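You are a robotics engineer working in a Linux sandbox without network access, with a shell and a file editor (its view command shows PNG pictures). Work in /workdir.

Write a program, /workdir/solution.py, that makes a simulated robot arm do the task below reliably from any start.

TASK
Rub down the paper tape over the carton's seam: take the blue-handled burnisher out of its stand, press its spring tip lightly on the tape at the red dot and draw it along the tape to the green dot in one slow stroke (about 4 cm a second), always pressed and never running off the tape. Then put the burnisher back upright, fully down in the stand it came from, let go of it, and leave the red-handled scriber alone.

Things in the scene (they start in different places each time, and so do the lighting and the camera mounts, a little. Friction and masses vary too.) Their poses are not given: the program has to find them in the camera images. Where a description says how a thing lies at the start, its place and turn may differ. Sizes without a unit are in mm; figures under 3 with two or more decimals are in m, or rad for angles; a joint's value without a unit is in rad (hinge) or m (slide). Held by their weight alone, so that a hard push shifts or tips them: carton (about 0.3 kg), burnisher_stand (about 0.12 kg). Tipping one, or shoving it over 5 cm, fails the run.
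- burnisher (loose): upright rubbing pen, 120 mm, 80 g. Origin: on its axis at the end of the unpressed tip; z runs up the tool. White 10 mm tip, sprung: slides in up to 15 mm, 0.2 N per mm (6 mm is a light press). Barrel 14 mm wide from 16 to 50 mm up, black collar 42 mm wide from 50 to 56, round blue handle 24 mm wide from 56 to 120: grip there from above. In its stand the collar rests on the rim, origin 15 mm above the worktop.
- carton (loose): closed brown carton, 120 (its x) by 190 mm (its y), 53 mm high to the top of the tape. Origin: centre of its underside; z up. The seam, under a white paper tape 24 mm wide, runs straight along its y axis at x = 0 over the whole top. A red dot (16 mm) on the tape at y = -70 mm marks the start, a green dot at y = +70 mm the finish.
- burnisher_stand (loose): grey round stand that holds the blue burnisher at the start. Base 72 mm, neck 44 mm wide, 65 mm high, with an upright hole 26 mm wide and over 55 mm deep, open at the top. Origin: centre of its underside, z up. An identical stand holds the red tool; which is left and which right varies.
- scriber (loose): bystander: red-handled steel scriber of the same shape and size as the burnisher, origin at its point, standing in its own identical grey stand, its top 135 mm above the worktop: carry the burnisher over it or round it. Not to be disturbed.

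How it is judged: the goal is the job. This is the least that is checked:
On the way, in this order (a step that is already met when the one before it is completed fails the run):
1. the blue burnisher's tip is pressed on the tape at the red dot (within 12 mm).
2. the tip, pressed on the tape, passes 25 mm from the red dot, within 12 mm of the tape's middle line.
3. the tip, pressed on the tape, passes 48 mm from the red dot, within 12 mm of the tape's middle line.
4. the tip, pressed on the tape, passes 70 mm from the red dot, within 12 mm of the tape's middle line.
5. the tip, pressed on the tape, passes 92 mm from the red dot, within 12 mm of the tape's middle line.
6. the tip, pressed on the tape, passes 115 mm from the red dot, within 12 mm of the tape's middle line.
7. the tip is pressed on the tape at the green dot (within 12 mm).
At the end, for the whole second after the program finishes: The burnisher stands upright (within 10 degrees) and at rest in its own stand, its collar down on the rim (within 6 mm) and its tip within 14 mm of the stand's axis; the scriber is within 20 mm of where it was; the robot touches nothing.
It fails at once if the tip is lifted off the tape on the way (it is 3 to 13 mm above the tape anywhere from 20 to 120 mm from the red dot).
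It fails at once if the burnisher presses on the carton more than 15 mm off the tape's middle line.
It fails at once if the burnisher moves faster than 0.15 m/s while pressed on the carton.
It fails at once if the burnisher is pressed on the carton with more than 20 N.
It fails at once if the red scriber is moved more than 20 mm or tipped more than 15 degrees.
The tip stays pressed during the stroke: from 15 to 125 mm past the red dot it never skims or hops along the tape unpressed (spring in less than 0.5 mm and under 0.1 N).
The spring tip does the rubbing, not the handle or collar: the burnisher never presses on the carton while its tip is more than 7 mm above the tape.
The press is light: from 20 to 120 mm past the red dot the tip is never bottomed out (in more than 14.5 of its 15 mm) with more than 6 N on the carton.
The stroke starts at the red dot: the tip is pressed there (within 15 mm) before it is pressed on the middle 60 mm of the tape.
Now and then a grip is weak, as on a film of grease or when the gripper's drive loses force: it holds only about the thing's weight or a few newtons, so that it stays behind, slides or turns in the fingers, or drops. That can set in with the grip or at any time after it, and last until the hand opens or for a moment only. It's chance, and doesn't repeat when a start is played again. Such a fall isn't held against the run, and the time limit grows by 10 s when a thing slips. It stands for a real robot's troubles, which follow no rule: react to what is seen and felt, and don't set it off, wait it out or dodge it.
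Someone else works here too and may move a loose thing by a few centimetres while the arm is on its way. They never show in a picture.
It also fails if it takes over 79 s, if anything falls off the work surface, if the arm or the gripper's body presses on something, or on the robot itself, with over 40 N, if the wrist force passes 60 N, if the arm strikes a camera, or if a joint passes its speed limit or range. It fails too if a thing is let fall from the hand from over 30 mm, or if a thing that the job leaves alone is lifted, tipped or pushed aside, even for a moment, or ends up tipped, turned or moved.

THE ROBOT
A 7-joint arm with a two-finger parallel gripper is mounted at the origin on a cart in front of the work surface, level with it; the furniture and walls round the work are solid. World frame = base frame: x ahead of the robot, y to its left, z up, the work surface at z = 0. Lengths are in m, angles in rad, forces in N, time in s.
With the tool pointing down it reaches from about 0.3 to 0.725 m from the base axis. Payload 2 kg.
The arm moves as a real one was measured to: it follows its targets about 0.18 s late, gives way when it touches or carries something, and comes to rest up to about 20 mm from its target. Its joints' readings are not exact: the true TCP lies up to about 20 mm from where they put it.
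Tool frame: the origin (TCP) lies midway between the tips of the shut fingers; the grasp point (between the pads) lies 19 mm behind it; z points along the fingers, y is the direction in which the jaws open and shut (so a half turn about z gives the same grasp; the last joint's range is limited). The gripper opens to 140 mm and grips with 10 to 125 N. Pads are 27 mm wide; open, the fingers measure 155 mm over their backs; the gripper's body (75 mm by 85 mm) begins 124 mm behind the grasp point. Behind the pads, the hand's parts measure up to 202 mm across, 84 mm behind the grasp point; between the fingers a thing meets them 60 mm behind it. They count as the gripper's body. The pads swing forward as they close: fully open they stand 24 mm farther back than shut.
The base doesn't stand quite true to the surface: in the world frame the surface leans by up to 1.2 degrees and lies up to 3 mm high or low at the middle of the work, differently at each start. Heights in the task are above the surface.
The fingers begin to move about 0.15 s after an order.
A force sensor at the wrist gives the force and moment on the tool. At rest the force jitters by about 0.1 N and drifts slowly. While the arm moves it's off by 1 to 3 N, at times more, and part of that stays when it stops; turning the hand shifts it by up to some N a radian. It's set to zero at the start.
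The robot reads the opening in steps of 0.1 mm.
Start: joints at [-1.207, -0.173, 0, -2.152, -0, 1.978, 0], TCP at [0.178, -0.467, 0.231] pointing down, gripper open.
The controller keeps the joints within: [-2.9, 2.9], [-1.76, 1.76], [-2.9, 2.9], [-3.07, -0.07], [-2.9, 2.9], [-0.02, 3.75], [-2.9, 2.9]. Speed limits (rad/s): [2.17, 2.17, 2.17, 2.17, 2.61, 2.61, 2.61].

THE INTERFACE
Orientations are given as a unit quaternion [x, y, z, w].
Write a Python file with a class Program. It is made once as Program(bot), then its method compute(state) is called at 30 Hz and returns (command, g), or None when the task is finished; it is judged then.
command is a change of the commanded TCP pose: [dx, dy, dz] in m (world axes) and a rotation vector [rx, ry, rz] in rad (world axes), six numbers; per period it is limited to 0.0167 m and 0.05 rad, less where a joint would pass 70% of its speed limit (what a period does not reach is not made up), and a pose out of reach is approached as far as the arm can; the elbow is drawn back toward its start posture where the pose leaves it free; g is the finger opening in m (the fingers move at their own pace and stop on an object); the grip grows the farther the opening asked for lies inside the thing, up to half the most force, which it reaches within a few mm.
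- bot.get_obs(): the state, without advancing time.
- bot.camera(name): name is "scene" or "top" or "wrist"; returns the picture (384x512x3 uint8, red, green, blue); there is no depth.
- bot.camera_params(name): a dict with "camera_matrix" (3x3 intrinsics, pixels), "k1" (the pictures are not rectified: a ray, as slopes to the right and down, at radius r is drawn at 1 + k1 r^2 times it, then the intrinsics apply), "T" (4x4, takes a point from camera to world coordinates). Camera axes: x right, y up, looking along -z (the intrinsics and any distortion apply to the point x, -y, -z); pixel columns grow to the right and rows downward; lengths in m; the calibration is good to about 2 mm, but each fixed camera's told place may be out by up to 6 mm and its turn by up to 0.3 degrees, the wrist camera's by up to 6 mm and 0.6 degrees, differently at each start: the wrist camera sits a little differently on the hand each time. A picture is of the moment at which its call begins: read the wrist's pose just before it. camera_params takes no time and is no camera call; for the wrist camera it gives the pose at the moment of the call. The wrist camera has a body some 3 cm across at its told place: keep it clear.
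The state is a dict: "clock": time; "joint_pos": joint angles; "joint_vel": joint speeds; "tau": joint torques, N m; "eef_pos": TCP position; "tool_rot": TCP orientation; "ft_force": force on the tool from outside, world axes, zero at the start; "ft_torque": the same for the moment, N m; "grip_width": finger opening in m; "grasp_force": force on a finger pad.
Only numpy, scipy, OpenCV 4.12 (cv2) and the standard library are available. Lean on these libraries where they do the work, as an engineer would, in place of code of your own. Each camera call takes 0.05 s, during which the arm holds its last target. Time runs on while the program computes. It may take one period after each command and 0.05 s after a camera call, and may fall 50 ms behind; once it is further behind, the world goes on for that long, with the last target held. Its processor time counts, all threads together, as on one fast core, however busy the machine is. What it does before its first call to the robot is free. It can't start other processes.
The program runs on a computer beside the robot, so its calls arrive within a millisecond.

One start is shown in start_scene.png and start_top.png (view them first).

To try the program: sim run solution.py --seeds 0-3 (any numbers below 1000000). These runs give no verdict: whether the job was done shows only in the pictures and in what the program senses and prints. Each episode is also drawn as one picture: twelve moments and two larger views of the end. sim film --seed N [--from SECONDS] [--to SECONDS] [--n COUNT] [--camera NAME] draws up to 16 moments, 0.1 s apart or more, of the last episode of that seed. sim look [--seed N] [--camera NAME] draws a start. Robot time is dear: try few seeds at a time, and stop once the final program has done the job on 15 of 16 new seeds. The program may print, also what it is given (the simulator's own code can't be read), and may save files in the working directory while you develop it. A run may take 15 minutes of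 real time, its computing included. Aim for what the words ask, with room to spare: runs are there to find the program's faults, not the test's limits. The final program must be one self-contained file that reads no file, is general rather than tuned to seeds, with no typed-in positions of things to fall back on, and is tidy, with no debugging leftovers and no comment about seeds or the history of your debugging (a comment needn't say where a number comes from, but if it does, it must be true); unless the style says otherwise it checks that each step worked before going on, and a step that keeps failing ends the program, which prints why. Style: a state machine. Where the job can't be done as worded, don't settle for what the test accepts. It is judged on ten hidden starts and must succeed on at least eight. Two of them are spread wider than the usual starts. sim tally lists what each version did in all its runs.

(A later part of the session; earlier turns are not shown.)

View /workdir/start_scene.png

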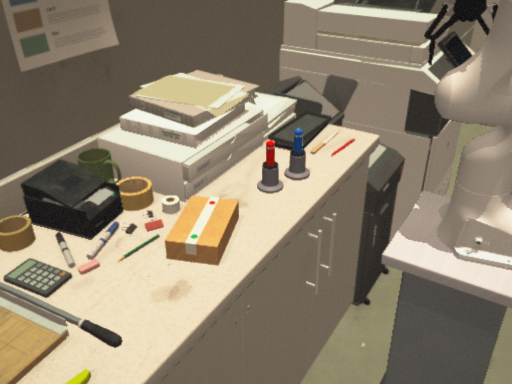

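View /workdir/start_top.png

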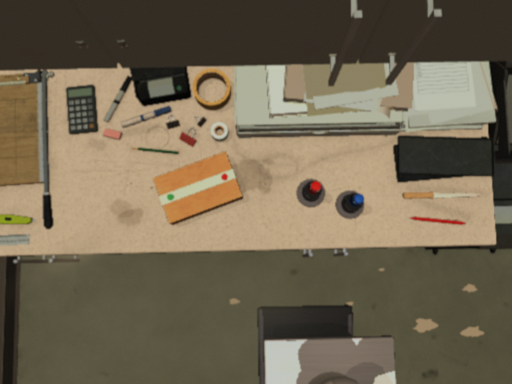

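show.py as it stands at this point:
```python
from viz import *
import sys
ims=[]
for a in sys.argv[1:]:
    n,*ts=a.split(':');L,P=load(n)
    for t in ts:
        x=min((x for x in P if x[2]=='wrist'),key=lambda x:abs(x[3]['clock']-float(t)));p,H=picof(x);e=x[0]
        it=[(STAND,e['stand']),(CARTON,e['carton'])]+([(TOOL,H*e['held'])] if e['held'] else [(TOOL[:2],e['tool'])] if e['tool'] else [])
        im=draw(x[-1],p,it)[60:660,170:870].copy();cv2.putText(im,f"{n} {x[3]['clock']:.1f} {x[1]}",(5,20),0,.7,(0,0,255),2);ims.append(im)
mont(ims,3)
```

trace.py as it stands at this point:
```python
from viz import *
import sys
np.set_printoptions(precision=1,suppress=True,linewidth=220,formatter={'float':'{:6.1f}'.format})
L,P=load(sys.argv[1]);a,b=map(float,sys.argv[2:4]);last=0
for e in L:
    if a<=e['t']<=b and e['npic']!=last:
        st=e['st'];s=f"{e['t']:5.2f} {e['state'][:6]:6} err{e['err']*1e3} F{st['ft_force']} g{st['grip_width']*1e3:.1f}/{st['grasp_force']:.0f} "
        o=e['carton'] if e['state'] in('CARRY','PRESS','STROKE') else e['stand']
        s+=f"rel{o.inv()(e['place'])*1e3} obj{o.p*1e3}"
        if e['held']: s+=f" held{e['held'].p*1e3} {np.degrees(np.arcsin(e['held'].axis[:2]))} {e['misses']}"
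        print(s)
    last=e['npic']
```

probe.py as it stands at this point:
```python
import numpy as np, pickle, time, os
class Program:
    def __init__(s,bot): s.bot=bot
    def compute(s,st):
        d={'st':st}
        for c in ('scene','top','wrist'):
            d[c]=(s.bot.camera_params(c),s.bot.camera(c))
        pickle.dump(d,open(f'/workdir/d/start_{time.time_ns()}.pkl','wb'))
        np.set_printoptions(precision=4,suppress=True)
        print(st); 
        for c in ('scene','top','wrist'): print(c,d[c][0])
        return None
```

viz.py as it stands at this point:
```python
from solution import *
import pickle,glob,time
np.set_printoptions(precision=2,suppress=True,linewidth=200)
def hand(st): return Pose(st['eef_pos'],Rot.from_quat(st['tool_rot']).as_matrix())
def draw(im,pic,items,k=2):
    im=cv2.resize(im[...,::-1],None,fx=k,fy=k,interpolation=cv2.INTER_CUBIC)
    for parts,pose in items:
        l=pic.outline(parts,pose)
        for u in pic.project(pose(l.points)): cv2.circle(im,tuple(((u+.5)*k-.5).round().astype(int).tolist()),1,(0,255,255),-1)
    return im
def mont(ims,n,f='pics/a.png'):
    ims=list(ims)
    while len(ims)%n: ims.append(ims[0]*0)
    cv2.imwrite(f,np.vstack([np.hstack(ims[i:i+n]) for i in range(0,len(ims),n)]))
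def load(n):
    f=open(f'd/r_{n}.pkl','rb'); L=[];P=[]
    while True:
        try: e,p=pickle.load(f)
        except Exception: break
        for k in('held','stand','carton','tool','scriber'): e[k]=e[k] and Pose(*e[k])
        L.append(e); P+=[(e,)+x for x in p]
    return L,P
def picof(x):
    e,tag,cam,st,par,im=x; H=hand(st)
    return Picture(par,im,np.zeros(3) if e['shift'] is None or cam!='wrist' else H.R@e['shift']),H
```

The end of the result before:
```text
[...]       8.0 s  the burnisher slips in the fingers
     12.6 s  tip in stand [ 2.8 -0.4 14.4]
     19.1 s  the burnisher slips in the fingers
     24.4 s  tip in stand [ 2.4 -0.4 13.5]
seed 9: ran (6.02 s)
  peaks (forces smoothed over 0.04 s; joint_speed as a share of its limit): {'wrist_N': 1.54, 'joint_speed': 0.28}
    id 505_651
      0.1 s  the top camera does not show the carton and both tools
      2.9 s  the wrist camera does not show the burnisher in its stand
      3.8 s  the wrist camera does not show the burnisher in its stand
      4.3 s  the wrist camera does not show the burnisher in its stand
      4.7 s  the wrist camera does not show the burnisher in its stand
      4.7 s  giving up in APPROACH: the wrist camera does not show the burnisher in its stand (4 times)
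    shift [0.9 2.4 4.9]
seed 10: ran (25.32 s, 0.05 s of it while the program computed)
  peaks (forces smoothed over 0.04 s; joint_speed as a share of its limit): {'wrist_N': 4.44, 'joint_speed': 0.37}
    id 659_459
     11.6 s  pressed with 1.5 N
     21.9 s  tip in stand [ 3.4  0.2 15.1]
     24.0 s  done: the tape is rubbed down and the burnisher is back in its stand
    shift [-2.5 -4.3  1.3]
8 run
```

```bash
cd /workdir; python3 show.py 323_459:2.6:5:20 759_646:13:14.3 429_688:7.5:8.0:19.1 505_651:4.5; python3 trace.py 759_646 9 15 | cut -c1-190; python3 trace.py 429_688 4 9| cut -c1-190;  python3 trace.py 429_688 16 20| cut -c1-190;  python3 trace.py 466_488 2 12| cut -c1-190
```

View /workdir/pics/a.png

```text
 9.03 CARRY  err[ -17.5  206.7   -4.4] F[   0.9   -0.0   -1.1] g22.4/61 rel[  85.7 -258.9  164.7] obj[ 486.7  242.0    5.2] held[ -28.0    0.5   66.1] [  17.3   -0.8] 0
 9.25 CARRY  err[ -15.3  194.5   -1.1] F[  -0.3   -1.2   -0.8] g22.4/61 rel[  79.2 -248.2  160.9] obj[ 486.7  242.0    5.2] held[ -28.4    0.5   66.3] [  17.7   -0.8] 0
 9.47 CARRY  err[ -14.2  155.9    1.1] F[   0.7    0.1   -1.4] g22.4/61 rel[  65.1 -212.0  158.5] obj[ 486.7  242.0    5.2] held[ -28.9    0.3   66.6] [  18.1   -0.7] 0
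 9.68 CARRY  err[  -8.6  118.7    3.8] F[   1.1    0.6   -0.9] g22.4/61 rel[  48.1 -179.2  156.8] obj[ 486.7  242.0    5.2] held[ -28.5    0.5   66.2] [  17.7   -0.8] 0
 9.90 CARRY  err[  -5.6   89.3   -0.4] F[   0.1   -1.7   -0.7] g22.4/61 rel[  35.3 -152.0  159.5] obj[ 486.7  242.0    5.2] held[ -28.6    0.3   67.2] [  18.1   -0.7] 0
10.12 CARRY  err[  -2.1   51.6   -1.3] F[  -0.1   -0.9   -1.2] g22.4/61 rel[  19.2 -118.1  162.6] obj[ 486.7  242.0    5.2] held[ -28.2    0.6   66.0] [  17.5   -0.9] 0
10.33 CARRY  err[   2.1   16.3   -0.7] F[   0.2    0.0   -1.5] g22.4/61 rel[   3.4  -86.1  160.8] obj[ 486.7  242.0    5.2] held[ -28.2    0.6   65.9] [  17.4   -0.8] 0
10.55 CARRY  err[   2.4   -3.0  -72.7] F[  -0.4    0.6   -1.3] g22.4/61 rel[  -3.3  -68.0  160.2] obj[ 486.7  242.0    5.2] held[ -28.4    0.5   66.3] [  17.7   -0.8] 0
10.77 CARRY  err[   1.4   -2.5  -68.7] F[   0.2   -0.4   -1.3] g22.4/61 rel[  -2.1  -68.3  157.1] obj[ 486.7  242.0    5.2] held[ -28.3    0.7   65.9] [  17.5   -1.0] 0
10.98 CARRY  err[   3.4    1.4  -50.6] F[   0.7    0.4    0.4] g22.4/61 rel[  -2.9  -72.4  138.2] obj[ 486.7  242.0    5.2] held[ -28.5    0.6   66.2] [  17.8   -0.9] 0
11.20 CARRY  err[   4.0    1.0  -12.6] F[   1.0   -0.2   -0.8] g22.4/61 rel[  -2.9  -72.1  100.3] obj[ 486.7  242.0    5.2] held[ -28.1    0.5   66.7] [  17.3   -0.7] 0
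11.42 CARRY  err[   5.1    0.0    5.7] F[  -0.3    0.6   -2.1] g22.4/61 rel[  -4.9  -71.7   82.4] obj[ 486.7  242.0    5.2] held[ -28.1    0.4   66.5] [  17.4   -0.7] 0
11.50 CARRY  err[   5.0    7.5  -21.4] F[   0.3    0.5   -1.9] g22.4/61 rel[  -1.8  -78.6   86.5] obj[ 488.1  249.4    2.3] held[ -28.0    0.5   66.4] [  17.3   -0.8] 0
11.72 CARRY  err[   1.4    6.8  -24.1] F[   1.1    0.4   -0.8] g22.4/61 rel[   1.4  -76.7   89.2] obj[ 488.0  249.1    2.5] held[ -28.0    0.5   66.4] [  17.3   -0.8] 0
11.93 CARRY  err[  -0.6    3.8  -17.6] F[  -0.6   -0.3    0.5] g22.4/61 rel[   2.2  -73.3   82.6] obj[ 487.9  249.4    2.4] held[ -28.1    0.5   66.4] [  17.3   -0.8] 0
12.15 CARRY  err[   0.7   -0.2    0.8] F[   0.4   -0.3   -1.4] g22.4/61 rel[  -0.7  -70.1   64.2] obj[ 487.5  250.0    2.4] held[ -28.1    0.3   66.7] [  17.4   -0.7] 0
12.37 CARRY  err[   1.4   -0.6    4.9] F[   0.1    0.1   -0.8] g22.4/61 rel[  -1.6  -70.0   60.1] obj[ 487.4  250.0    2.4] held[ -28.2    0.3   66.8] [  17.5   -0.7] 0
12.58 CARRY  err[  -0.2   -1.2    3.2] F[   0.5   -0.3   -1.2] g22.4/61 rel[  -0.2  -68.8   61.8] obj[ 487.4  249.9    2.5] held[ -28.1    0.5   66.5] [  17.4   -0.8] 0
12.80 PRESS  err[  -1.0   -2.0    1.5] F[   0.0    0.2   -0.9] g22.4/61 rel[   0.3  -67.8   63.5] obj[ 487.4  249.9    2.5] held[ -27.9    0.6   66.1] [  17.1   -0.8] 0
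13.02 PRESS  err[  -1.9   -1.7    0.3] F[   0.2    0.1   -0.8] g22.4/61 rel[   1.2  -67.7   64.7] obj[ 487.4  249.9    2.5] held[ -27.9    0.5   66.0] [  17.1   -0.8] 0
13.23 PRESS  err[  -2.1   -1.6  -19.2] F[   0.3    0.1   -1.1] g22.4/61 rel[   1.8  -67.7   65.2] obj[ 487.3  250.0    2.5] held[ -27.9    0.5   66.2] [  17.1   -0.7] 0
13.45 PRESS  err[  -0.6    0.6  -18.5] F[   0.3    0.5   -0.7] g22.4/61 rel[   1.2  -70.2   64.5] obj[ 487.4  250.0    2.3] held[ -27.9    0.6   65.9] [  17.0   -0.8] 0
13.67 PRESS  err[   2.4    4.0  -12.5] F[  -0.0    0.4   -1.2] g22.4/61 rel[  -0.7  -74.5   58.6] obj[ 487.4  250.2    2.2] held[ -27.8    0.5   66.2] [  17.1   -0.8] 0
13.88 PRESS  err[   1.3    1.6   -5.5] F[   0.7    0.1   -0.8] g22.4/61 rel[  -0.5  -71.9   51.5] obj[ 487.4  250.2    2.2] held[ -28.0    0.4   66.5] [  17.3   -0.7] 0
14.10 PRESS  err[   1.0    1.3    0.1] F[  -0.0    0.1    0.3] g22.4/61 rel[  -0.5  -71.5   45.9] obj[ 487.4  250.2    2.2] held[ -28.0    0.4   66.5] [  17.3   -0.7] 0
14.32 PRESS  err[   0.8    1.1    0.1] F[   0.0   -0.2    0.6] g22.4/61 rel[  -0.5  -71.4   46.0] obj[ 487.4  250.2    2.2] held[ -28.1    0.5   66.4] [  17.3   -0.8] 0
14.43 CARRY  err[   0.7    1.0   -0.1] F[  -0.0   -0.2    0.7] g22.4/61 rel[  -0.4  -71.2   45.9] obj[ 487.4  250.2    2.2] held[ -28.1    0.4   66.6] [  17.5   -0.7] 0
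14.65 CARRY  err[  -0.1   -0.3   45.4] F[   0.2   -0.4    0.5] g22.4/61 rel[  -0.4  -70.9   46.1] obj[ 487.4  250.2    2.2] held[ -28.1    0.5   66.6] [  17.4   -0.8] 0
14.87 CARRY  err[  -5.8   -3.8   37.9] F[  -0.3   -0.6   -1.8] g22.4/61 rel[   3.8  -65.8   53.7] obj[ 487.4  250.2    2.2] held[ -28.1    0.6   66.3] [  17.3   -0.8] 0
 4.02 GRASP  err[   3.1   -2.1  -35.1] F[   0.4    1.0   -0.1] g60.0/0 rel[  -2.1    3.7  138.2] obj[ 466.2 -155.8    2.5]
 4.23 GRASP  err[   0.9   -0.8  -13.1] F[   0.6    0.4    0.1] g60.0/0 rel[  -0.1    2.2  117.0] obj[ 466.3 -155.3    2.5]
 4.45 GRASP  err[   0.7   -0.1    2.3] F[   0.5    0.5   -0.3] g60.0/0 rel[  -0.3    1.5  102.5] obj[ 466.5 -155.0    2.5]
 4.67 GRASP  err[   0.6   -0.5    4.2] F[   0.4    0.4   -0.1] g60.0/0 rel[  -0.2    1.7  100.5] obj[ 466.3 -154.9    3.1]
 4.88 GRASP  err[   0.4   -0.2    3.8] F[   0.6    0.6    0.2] g60.0/0 rel[   0.0    1.5  101.1] obj[ 466.3 -155.0    3.0]
 5.10 GRASP  err[  -0.6    0.4    1.4] F[   0.2    0.3    0.2] g60.0/0 rel[   1.0    0.9  103.5] obj[ 466.4 -154.9    2.9]
 5.85 GRASP  err[  -1.0   -0.4   -0.8] F[   0.8    0.4   -0.3] g23.6/11 rel[   0.4    2.0   19.4] obj[ 466.4 -154.9    2.9] held[ -27.5   -0.5   62.8] [  15.8    0.1] 0
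 5.93 LIFT   err[   0.0    0.0   73.0] F[   0.6    0.2   -0.2] g23.6/11 rel[   0.6    2.2   20.3] obj[ 466.4 -154.9    2.9] held[ -27.0   -0.8   62.0] [  15.2    0.2] 0
 6.15 LIFT   err[  -0.5    0.6   71.9] F[   0.4    0.1   -1.0] g23.6/11 rel[   1.1    1.6   21.8] obj[ 466.4 -154.9    2.9] held[ -26.9   -0.7   61.6] [  15.0    0.3] 0
 6.37 LIFT   err[  -1.5    1.6   61.2] F[   1.3    0.8   -2.1] g23.6/11 rel[   2.1    0.8   31.7] obj[ 466.4 -154.9    2.9] held[ -27.0   -0.8   61.9] [  15.2    0.3] 0
 6.58 LIFT   err[  -1.6   -2.6   40.3] F[   0.1   -0.1   -1.4] g23.6/11 rel[   2.5    4.7   53.0] obj[ 466.4 -154.9    2.9] held[ -26.8   -0.6   62.0] [  15.1    0.1] 0
 6.80 LIFT   err[  -1.5   -1.0   23.5] F[   0.7    0.7   -0.6] g23.6/11 rel[   2.3    3.4   69.2] obj[ 466.4 -154.9    2.9] held[ -26.7   -0.7   62.6] [  15.2    0.2] 0
 7.02 LIFT   err[  -0.6   -0.6   12.0] F[   0.1    0.1   -1.1] g23.6/11 rel[   1.2    2.9   81.2] obj[ 466.4 -154.9    2.9] held[ -26.8   -0.9   62.6] [  15.3    0.3] 0
 7.23 LIFT   err[  -2.1   -1.3   -1.0] F[   0.6    0.3   -0.2] g23.6/11 rel[   2.5    3.5   94.0] obj[ 466.4 -154.9    2.9] held[ -27.1   -0.8   62.8] [  15.7    0.3] 0
 7.32 CARRY  err[  -1.8   -0.9   -2.8] F[   0.8    0.0   -1.2] g23.6/11 rel[-155.9 -346.7   98.7] obj[ 541.5  221.4    0.4] held[ -27.1   -0.9   62.7] [  15.7    0.3] 0
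 7.53 CARRY  err[   0.6    1.1   63.4] F[   0.3    0.3   -0.8] g23.6/11 rel[-156.7 -348.0  100.2] obj[ 541.5  221.4    0.4] held[ -26.6   -0.8   61.7] [  15.1    0.2] 0
 7.75 CARRY  err[   2.9   -0.3   55.3] F[  -0.1    0.6   -3.0] g23.6/11 rel[-158.8 -345.8  106.3] obj[ 541.5  221.4    0.4] held[ -27.0   -0.8   62.5] [  15.4    0.3] 0
 7.97 CARRY  err[  -1.2   -1.2   18.3] F[   0.7   -0.4   -1.8] g22.1/63 rel[-155.3 -346.1  138.4] obj[ 541.5  221.4    0.4] held[ -29.5   -0.7   67.8] [  17.7   -0.0] 0
 8.18 BRING_ err[  -0.8    1.1  -72.5] F[   0.1    0.3    0.7] g22.1/63 rel[   3.9    2.6  159.6] obj[ 466.4 -154.9    2.9] held[ -30.1   -0.7   68.6] [  18.4   -0.1] 0
 8.40 BRING_ err[   6.6   -1.4  -62.8] F[   1.2    0.6    0.0] g22.1/63 rel[  -3.2    5.1  150.5] obj[ 466.4 -154.9    2.9] held[ -30.3   -0.7   68.9] [  18.7   -0.1] 0
 8.62 BRING_ err[  10.5    2.4  -33.3] F[  -0.5    0.2   -0.8] g22.1/63 rel[  -7.0    1.4  121.1] obj[ 466.4 -154.9    2.9] held[ -30.3   -0.8   69.1] [  18.7   -0.0] 0
 8.83 BRING_ err[   8.3    2.1   -2.5] F[   0.1    1.3   -1.5] g22.1/63 rel[  -4.5    1.7   90.9] obj[ 466.4 -154.9    2.9] held[ -29.9   -0.8   68.8] [  18.2    0.0] 0
16.02 GRASP  err[   2.0    0.5    3.6] F[   0.5    0.1   -0.5] g60.0/0 rel[   1.2   -1.6  102.1] obj[ 466.3 -154.9    3.3]
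16.23 GRASP  err[   0.0    1.3    1.7] F[   0.5    0.2   -0.1] g60.0/0 rel[   3.3   -2.3  103.7] obj[ 466.2 -155.0    3.5]
17.05 GRASP  err[  -0.2    0.4    0.2] F[   0.4    0.2   -0.9] g22.2/61 rel[   4.3   -0.7   15.6] obj[ 466.2 -155.0    3.5] held[ -26.8   -0.4   66.5] [  17.5   -0.1] 0
17.13 LIFT   err[   0.0    0.0   73.0] F[   0.5    0.2   -0.9] g22.2/61 rel[   4.2   -0.7   15.3] obj[ 466.2 -155.0    3.5] held[ -27.0   -0.4   66.7] [  17.8   -0.1] 0
17.35 LIFT   err[  -1.0    0.4   71.3] F[   0.3    0.3   -1.6] g22.2/61 rel[   5.1   -1.0   17.3] obj[ 466.2 -155.0    3.5] held[ -27.0   -0.5   66.5] [  17.7   -0.1] 0
17.57 LIFT   err[  -3.1   -0.5   59.1] F[   0.4   -0.4   -1.9] g22.2/61 rel[   7.4   -0.2   29.3] obj[ 466.2 -155.0    3.5] held[ -26.9   -0.5   66.4] [  17.6   -0.1] 0
17.78 LIFT   err[  -3.1   -2.7   38.1] F[   0.4    1.3   -1.3] g22.2/61 rel[   7.5    1.8   50.1] obj[ 466.2 -155.0    3.5] held[ -26.8   -0.2   66.6] [  17.6   -0.3] 0
18.00 LIFT   err[  -2.6   -0.7   22.0] F[   0.4   -0.2   -0.7] g22.2/61 rel[   7.2    0.1   66.2] obj[ 466.2 -155.0    3.5] held[ -26.4   -0.2   66.9] [  17.5   -0.3] 0
18.22 LIFT   err[  -1.9   -1.3    9.8] F[   0.6    0.2   -0.9] g22.2/61 rel[   5.9    0.5   78.5] obj[ 466.2 -155.0    3.5] held[ -26.6   -0.2   66.9] [  17.7   -0.4] 0
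18.43 CARRY  err[  -2.3   -0.8   -1.8] F[   0.9    0.6   -0.6] g22.2/61 rel[-152.9 -350.6   94.1] obj[ 541.5  221.4    0.4] held[ -26.5   -0.3   66.1] [  17.5   -0.3] 0
18.65 CARRY  err[   0.5    0.6   67.3] F[   0.6    0.3   -1.1] g23.6/9 rel[-153.4 -350.7   98.3] obj[ 541.5  221.4    0.4] held[ -25.5   -0.7   63.9] [  15.7    0.2] 0
18.87 CARRY  err[   2.9   -1.2   57.8] F[   0.6    0.5   -3.0] g21.9/64 rel[-156.4 -348.6   97.4] obj[ 541.5  221.4    0.4] held[ -28.7   -0.9   71.2] [  17.7    0.1] 0
19.08 CARRY  err[  -0.4   -1.4   27.2] F[  -0.1   -0.9   -0.7] g21.9/64 rel[-152.8 -349.4  134.7] obj[ 541.5  221.4    0.4] held[ -29.5   -0.9   72.2] [  18.7    0.0] 0
19.30 BRING_ err[  -1.4    0.7  -73.6] F[   0.4    1.0    0.2] g21.9/64 rel[   8.3    0.4  161.6] obj[ 466.2 -155.0    3.5] held[ -29.6   -0.9   72.2] [  18.7    0.0] 0
19.52 BRING_ err[   1.0    0.1  -73.7] F[   0.7    0.7    0.1] g21.9/64 rel[   5.9    1.0  161.4] obj[ 466.2 -155.0    3.5] held[ -29.7   -0.9   72.4] [  18.9    0.0] 0
19.73 BRING_ err[   7.7   -0.3  -52.5] F[   0.0    1.9    1.9] g21.9/64 rel[  -1.0    1.4  140.6] obj[ 466.2 -155.0    3.5] held[ -29.8   -0.9   72.3] [  19.0    0.0] 0
19.95 BRING_ err[   9.1    3.6  -15.0] F[  -0.2   -0.1    0.5] g21.9/64 rel[  -2.1   -2.4  103.0] obj[ 466.2 -155.0    3.5] held[ -29.8   -0.9   72.3] [  19.0    0.0] 0
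 2.37 APPROA err[   4.1   -0.6    2.1] F[   0.1    0.9   -0.5] g60.0/0 rel[  -4.1    0.6  207.9] obj[ 557.2 -135.7   -0.2]
 2.45 GRASP  err[  11.3  -16.0  -47.0] F[   0.1    0.8   -0.1] g60.0/0 rel[ -11.9   15.8  210.8] obj[ 567.5 -149.5   -3.4]
 2.67 GRASP  err[   9.1  -13.1  -46.7] F[  -0.4    0.5    0.3] g60.0/0 rel[  -9.5   13.0  209.5] obj[ 567.1 -149.5   -2.6]
 2.88 GRASP  err[   3.3   -5.2  -32.0] F[  -0.7    0.2    1.0] g60.0/0 rel[  -3.7    5.2  194.5] obj[ 566.7 -149.0   -2.3]
 3.10 GRASP  err[  -1.3    0.8   -2.6] F[   0.3    0.2   -0.8] g60.0/0 rel[   1.2   -0.5  163.6] obj[ 566.5 -148.4   -1.8]
 3.32 GRASP  err[  -1.6    1.8    7.3] F[  -0.2   -0.2   -1.2] g60.0/0 rel[   1.7   -1.6  152.8] obj[ 566.4 -148.0   -1.5]
 3.53 GRASP  err[  -3.6   -0.3  -58.6] F[  -0.4    0.1   -0.2] g60.0/0 rel[   4.1    0.2  158.1] obj[ 566.2 -148.1   -1.4]
 3.75 GRASP  err[  -1.7   -0.6  -57.8] F[   0.3   -0.0    0.2] g60.0/0 rel[   2.4    0.4  156.8] obj[ 566.1 -148.0   -1.3]
 3.97 GRASP  err[   1.6    0.9  -39.3] F[  -0.8   -0.7    1.4] g60.0/0 rel[  -1.2   -1.1  139.8] obj[ 566.2 -147.5   -1.2]
 4.18 GRASP  err[  -0.3    0.8  -13.9] F[  -1.1   -0.9   -0.3] g60.0/0 rel[   0.1   -0.8  116.4] obj[ 566.1 -146.9   -1.0]
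 4.40 GRASP  err[  -1.8    0.8    1.3] F[  -0.2    0.2   -0.4] g60.0/0 rel[   1.2   -1.0  101.7] obj[ 565.8 -146.4   -0.4]
 4.62 GRASP  err[  -2.0    0.6    3.2] F[   0.1    0.3    0.2] g60.0/0 rel[   1.3   -0.8  100.1] obj[ 565.6 -146.3   -0.3]
 4.83 GRASP  err[  -2.1    0.2    3.0] F[  -0.0    0.4    0.1] g60.0/0 rel[   1.3   -0.4  100.4] obj[ 565.8 -146.3   -0.5]
 5.05 GRASP  err[  -2.5    1.0    0.9] F[  -0.1    0.3    0.5] g60.0/0 rel[   1.9   -1.2  102.3] obj[ 565.7 -146.3   -0.4]
 5.27 GRASP  err[  -1.9    0.8   -0.1] F[  -0.2   -0.1    0.4] g60.0/0 rel[   1.3   -1.0  102.8] obj[ 565.6 -146.4   -0.0]
 6.05 GRASP  err[   1.3   -0.1    0.2] F[   0.2    0.0   -0.0] g22.4/61 rel[  -0.2   -0.4   14.1] obj[ 565.6 -146.4   -0.0] held[ -25.8   -0.1   65.7] [  16.4   -0.3] 0
 6.13 LIFT   err[   0.0    0.0   73.0] F[   0.2   -0.0   -0.0] g22.4/61 rel[  -0.2   -0.4   15.2] obj[ 565.6 -146.4   -0.0] held[ -25.4   -0.1   64.6] [  15.8   -0.2] 0
 6.35 LIFT   err[  -0.9    0.3   71.2] F[  -0.7    0.1   -1.2] g22.4/61 rel[   0.7   -0.7   16.9] obj[ 565.6 -146.4   -0.0] held[ -25.5   -0.0   64.7] [  15.9   -0.3] 0
 6.57 LIFT   err[  -4.2    1.8   58.9] F[  -0.3    0.2   -1.4] g22.4/61 rel[   4.1   -2.1   29.8] obj[ 565.6 -146.4   -0.0] held[ -25.3   -0.1   64.3] [  15.8   -0.2] 0
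 6.78 LIFT   err[  -1.5    1.9   38.3] F[  -1.1   -0.7   -1.2] g22.4/61 rel[   1.4   -2.3   49.3] obj[ 565.6 -146.4   -0.0] held[ -25.4   -0.1   64.9] [  16.0   -0.3] 0
 7.00 LIFT   err[   0.5    1.0   22.9] F[  -0.9    0.1   -0.8] g22.4/61 rel[  -0.6   -1.3   65.4] obj[ 565.6 -146.4   -0.0] held[ -25.3   -0.1   64.9] [  15.9   -0.2] 0
 7.22 LIFT   err[   0.4    0.8   10.1] F[  -0.4    0.2   -1.5] g22.4/61 rel[  -0.0   -1.2   78.3] obj[ 565.6 -146.4   -0.0] held[ -24.8   -0.2   64.9] [  15.4   -0.2] 0
 7.43 CARRY  err[  -1.1    1.3   -1.6] F[   0.0    0.5   -0.7] g22.4/61 rel[ 159.2 -277.1   92.8] obj[ 472.3  157.2   -3.2] held[ -24.5   -0.2   65.2] [  15.3   -0.1] 0
 7.65 CARRY  err[   0.1   -1.0   68.7] F[  -0.2    0.5   -1.2] g22.4/61 rel[ 158.9 -276.1   94.3] obj[ 472.3  157.2   -3.2] held[ -24.5   -0.2   65.4] [  15.4   -0.2] 0
 7.87 CARRY  err[   2.4   -1.1   62.0] F[   0.2    0.6   -3.3] g22.4/61 rel[ 156.5 -276.4  101.8] obj[ 472.3  157.2   -3.2] held[ -24.4   -0.3   64.8] [  15.1   -0.1] 0
 8.08 CARRY  err[   0.1    0.5   22.9] F[  -0.3   -0.6   -1.4] g22.4/61 rel[ 159.3 -277.6  140.3] obj[ 472.3  157.2   -3.2] held[ -24.2   -0.1   64.9] [  15.0   -0.2] 0
 8.30 CARRY  err[  -1.4    0.7   -6.7] F[  -0.1   -0.5    0.6] g22.4/61 rel[ 160.0 -277.3  170.5] obj[ 472.3  157.2   -3.2] held[ -24.7   -0.2   64.2] [  15.3   -0.2] 0
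 8.52 CARRY  err[-108.2  235.6   -5.2] F[   0.2    0.3   -0.8] g22.4/61 rel[ 157.1 -276.3  167.9] obj[ 472.3  157.2   -3.2] held[ -24.8   -0.1   64.6] [  15.5   -0.2] 0
 8.73 CARRY  err[-104.1  223.0    2.0] F[  -0.1   -1.0   -1.8] g22.4/61 rel[ 150.8 -264.9  161.6] obj[ 472.3  157.2   -3.2] held[ -24.3   -0.1   64.4] [  15.0   -0.2] 0
 8.95 CARRY  err[ -97.7  188.3    1.3] F[   0.6   -0.9   -1.2] g22.4/61 rel[ 136.0 -232.4  161.6] obj[ 472.3  157.2   -3.2] held[ -24.8   -0.1   64.4] [  15.5   -0.3] 0
 9.17 CARRY  err[ -78.6  153.6   -2.1] F[   0.5    0.1   -2.1] g22.4/61 rel[ 110.5 -202.6  165.5] obj[ 472.3  157.2   -3.2] held[ -24.6   -0.1   64.4] [  15.2   -0.3] 0
 9.38 CARRY  err[ -61.6  125.5   -1.7] F[   0.0   -0.9   -1.2] g22.4/61 rel[  88.0 -178.9  164.6] obj[ 472.3  157.2   -3.2] held[ -24.2   -0.2   64.8] [  15.0   -0.1] 0
 9.60 CARRY  err[ -47.9   92.1    0.1] F[   0.6    0.9   -0.8] g22.4/61 rel[  66.9 -149.4  163.0] obj[ 472.3  157.2   -3.2] held[ -24.2   -0.2   64.9] [  15.0   -0.2] 0
 9.82 CARRY  err[ -32.6   61.6   -0.9] F[   0.4   -0.2   -1.6] g22.4/61 rel[  45.0 -123.0  163.9] obj[ 472.3  157.2   -3.2] held[ -24.6   -0.1   65.0] [  15.4   -0.2] 0
10.03 CARRY  err[ -17.0   30.9   -1.3] F[   0.6   -0.1   -1.4] g22.4/61 rel[  23.1  -96.5  165.1] obj[ 472.3  157.2   -3.2] held[ -24.5   -0.1   64.3] [  15.2   -0.2] 0
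10.25 CARRY  err[  -3.8    4.1   -1.9] F[  -0.7    0.5   -1.8] g22.4/61 rel[   4.6  -73.2  164.8] obj[ 472.3  157.2   -3.2] held[ -24.6   -0.1   64.6] [  15.4   -0.2] 0
10.47 CARRY  err[   1.4   -3.6  -76.3] F[  -0.8    0.7   -0.7] g22.4/61 rel[  -2.3  -66.8  164.4] obj[ 472.3  157.2   -3.2] held[ -24.7   -0.1   64.6] [  15.5   -0.2] 0
10.68 CARRY  err[   7.4    0.2  -68.8] F[  -0.7    0.2    0.7] g22.4/61 rel[  -7.2  -71.8  156.9] obj[ 472.3  157.2   -3.2] held[ -24.7   -0.1   64.5] [  15.3   -0.2] 0
10.90 CARRY  err[   7.7    1.3  -43.5] F[  -1.1    0.6    1.1] g22.4/61 rel[  -7.2  -72.9  131.1] obj[ 472.3  157.2   -3.2] held[ -24.8   -0.1   64.8] [  15.6   -0.2] 0
11.12 CARRY  err[   8.2    1.4   -6.9] F[   0.2    0.9   -1.9] g22.4/61 rel[  -7.2  -73.1   95.1] obj[ 472.3  157.2   -3.2] held[ -24.4   -0.2   64.8] [  15.1   -0.1] 0
11.33 CARRY  err[   8.5    0.7    5.5] F[  -0.1   -0.0   -1.8] g22.4/61 rel[  -8.2  -72.6   82.5] obj[ 472.3  157.2   -3.2] held[ -24.3   -0.1   64.8] [  15.0   -0.2] 0
11.52 CARRY  err[   6.4    9.8  -18.7] F[   0.0    0.2   -1.4] g22.4/61 rel[  -3.4  -80.4   84.1] obj[ 476.8  168.9    1.0] held[ -24.3   -0.2   65.0] [  15.0   -0.2] 0
11.73 CARRY  err[   4.5    9.5  -20.7] F[   0.3   -0.3   -0.2] g22.4/61 rel[  -1.5  -79.7   86.1] obj[ 476.9  169.0    0.8] held[ -24.4   -0.0   64.8] [  15.1   -0.3] 0
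11.95 CARRY  err[   1.8    5.1  -12.0] F[  -0.7    0.9   -0.2] g22.4/61 rel[  -0.1  -75.0   77.1] obj[ 476.8  169.2    0.8] held[ -24.4   -0.1   64.8] [  15.1   -0.2] 0
```

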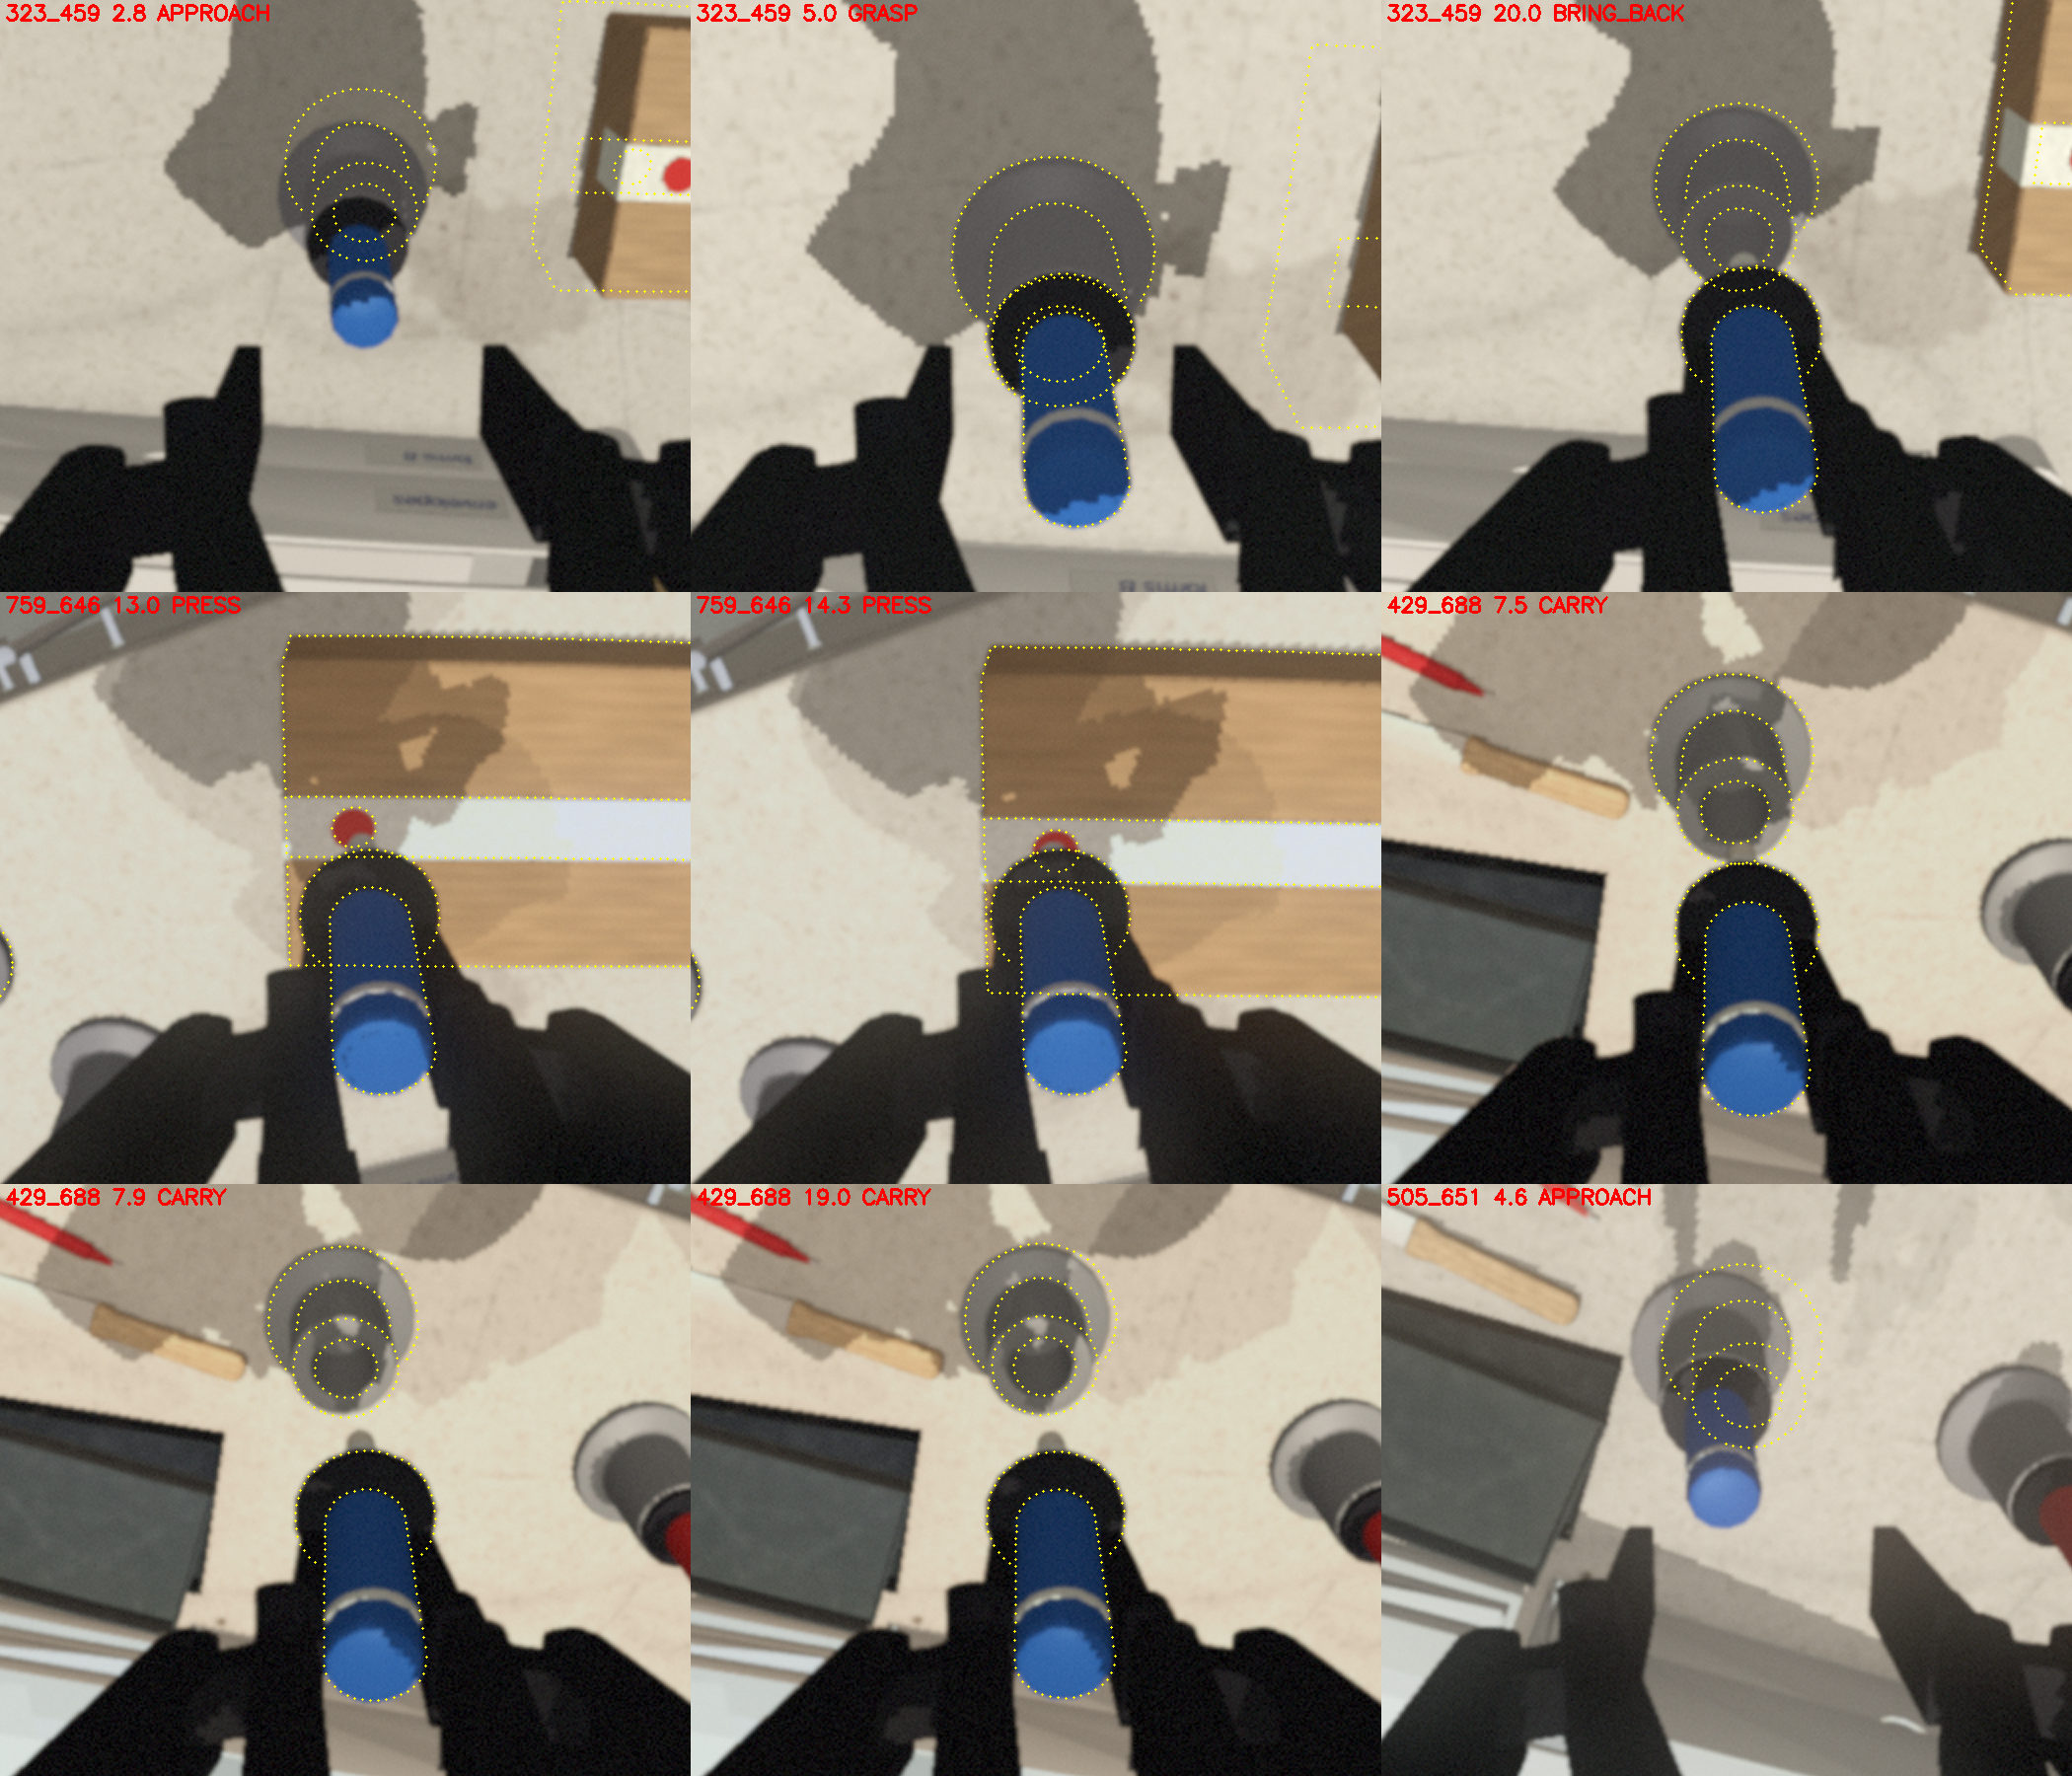

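```bash
cd /workdir; sim run probe.py --seeds 100-111 | grep -c ran; cat > t5.py <<'E'
from viz import *
np.set_printoptions(precision=3)
for f in sorted(glob.glob('d/r_*')):
    n=f[4:-4];L,P=load(n)
    X=[x for x in P if x[1]=='GRASP' and not x[0]['held']]
    if not X: continue
    x=X[-1];p,H=picof(x);S=x[0]['stand']
    l=p.outline(STAND[3:],S,placed(TOOL,x[0]['tool']));u=p.project(S(l.points))
    g=lambda k:cv2.remap(p.rgb,(u+k*l.normals)[None].astype(np.float32),None,1)[0]
    i,o=g(-3),g(3);sh=o.mean(1)<.8
    print(n,'lit',np.median(i[~sh],0),np.median(o[~sh],0),'shadow',sh.mean().round(2),np.median(i[sh],0),np.median(o[sh],0),'noise',np.median(np.abs(p.rgb[1:]-p.rgb[:-1]).reshape(-1,3),0))
L,P=load('323_459');x=[x for x in P if x[2]=='wrist'][0];p,H=picof(x)
g=p.search(PADS,H,shift_grid(.01,.001));f=p.fit(PADS,g,spread(0.003, 0.003, 0.004), reaches=(3, 2, 2));print(H.inv()(g.p),H.inv()(f.pose.p),f.support)
a=draw(x[-1],p,[(PADS,f.pose),(PADS,g)],3)[500:900,450:1150]
ims=[a]+[cv2.resize(load(n)[1][0][-1][130:264,200:433,::-1],(700,400),interpolation=2) for n in('350_365','505_651','323_459')]
mont(ims,2)
E
python3 t5.py 2>&1 | grep -v -i -e warn -e return -e 'ret =' 
```

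View /workdir/pics/a.png

```text
12
323_459 lit [0.414 0.413 0.439] [0.935 0.934 0.935] shadow 0.95 [0.408 0.411 0.438] [0.576 0.57  0.559] noise [0.005 0.009 0.01 ]
393_351 lit [0.713 0.725 0.752] [0.999 0.997 1.001] shadow 0.36 [0.398 0.401 0.422] [0.64  0.634 0.626] noise [0.01  0.011 0.012]
429_688 lit [0.648 0.659 0.691] [0.975 0.967 0.957] shadow 0.56 [0.422 0.434 0.456] [0.653 0.633 0.623] noise [0.009 0.01  0.011]
466_488 lit [0.387 0.41  0.425] [0.979 0.979 0.975] shadow 0.8 [0.34  0.357 0.37 ] [0.595 0.588 0.573] noise [0.009 0.01  0.01 ]
586_573 lit [0.516 0.539 0.555] [1.003 1.003 1.002] shadow 0.32 [0.41  0.429 0.452] [0.633 0.629 0.62 ] noise [0.01  0.01  0.011]
619_366 lit [0.506 0.533 0.559] [0.95  0.948 0.935] shadow 0.24 [0.544 0.568 0.601] [0.742 0.739 0.723] noise [0.01  0.01  0.011]
659_459 lit [0.57  0.569 0.613] [1.006 1.006 1.009] shadow 0.42 [0.465 0.46  0.491] [0.699 0.69  0.679] noise [0.01  0.01  0.012]
759_646 lit [0.417 0.411 0.437] [0.938 0.923 0.92 ] shadow 0.68 [0.395 0.395 0.42 ] [0.657 0.64  0.63 ] noise [0.005 0.01  0.011]
802_632 lit [0.652 0.671 0.702] [0.991 0.99  0.99 ] shadow 0.48 [0.47  0.477 0.499] [0.671 0.662 0.65 ] noise [0.005 0.005 0.011]
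[ 0.    -0.001 -0.   ] [ 0.001 -0.001  0.   ] [0.604 0.043]
```

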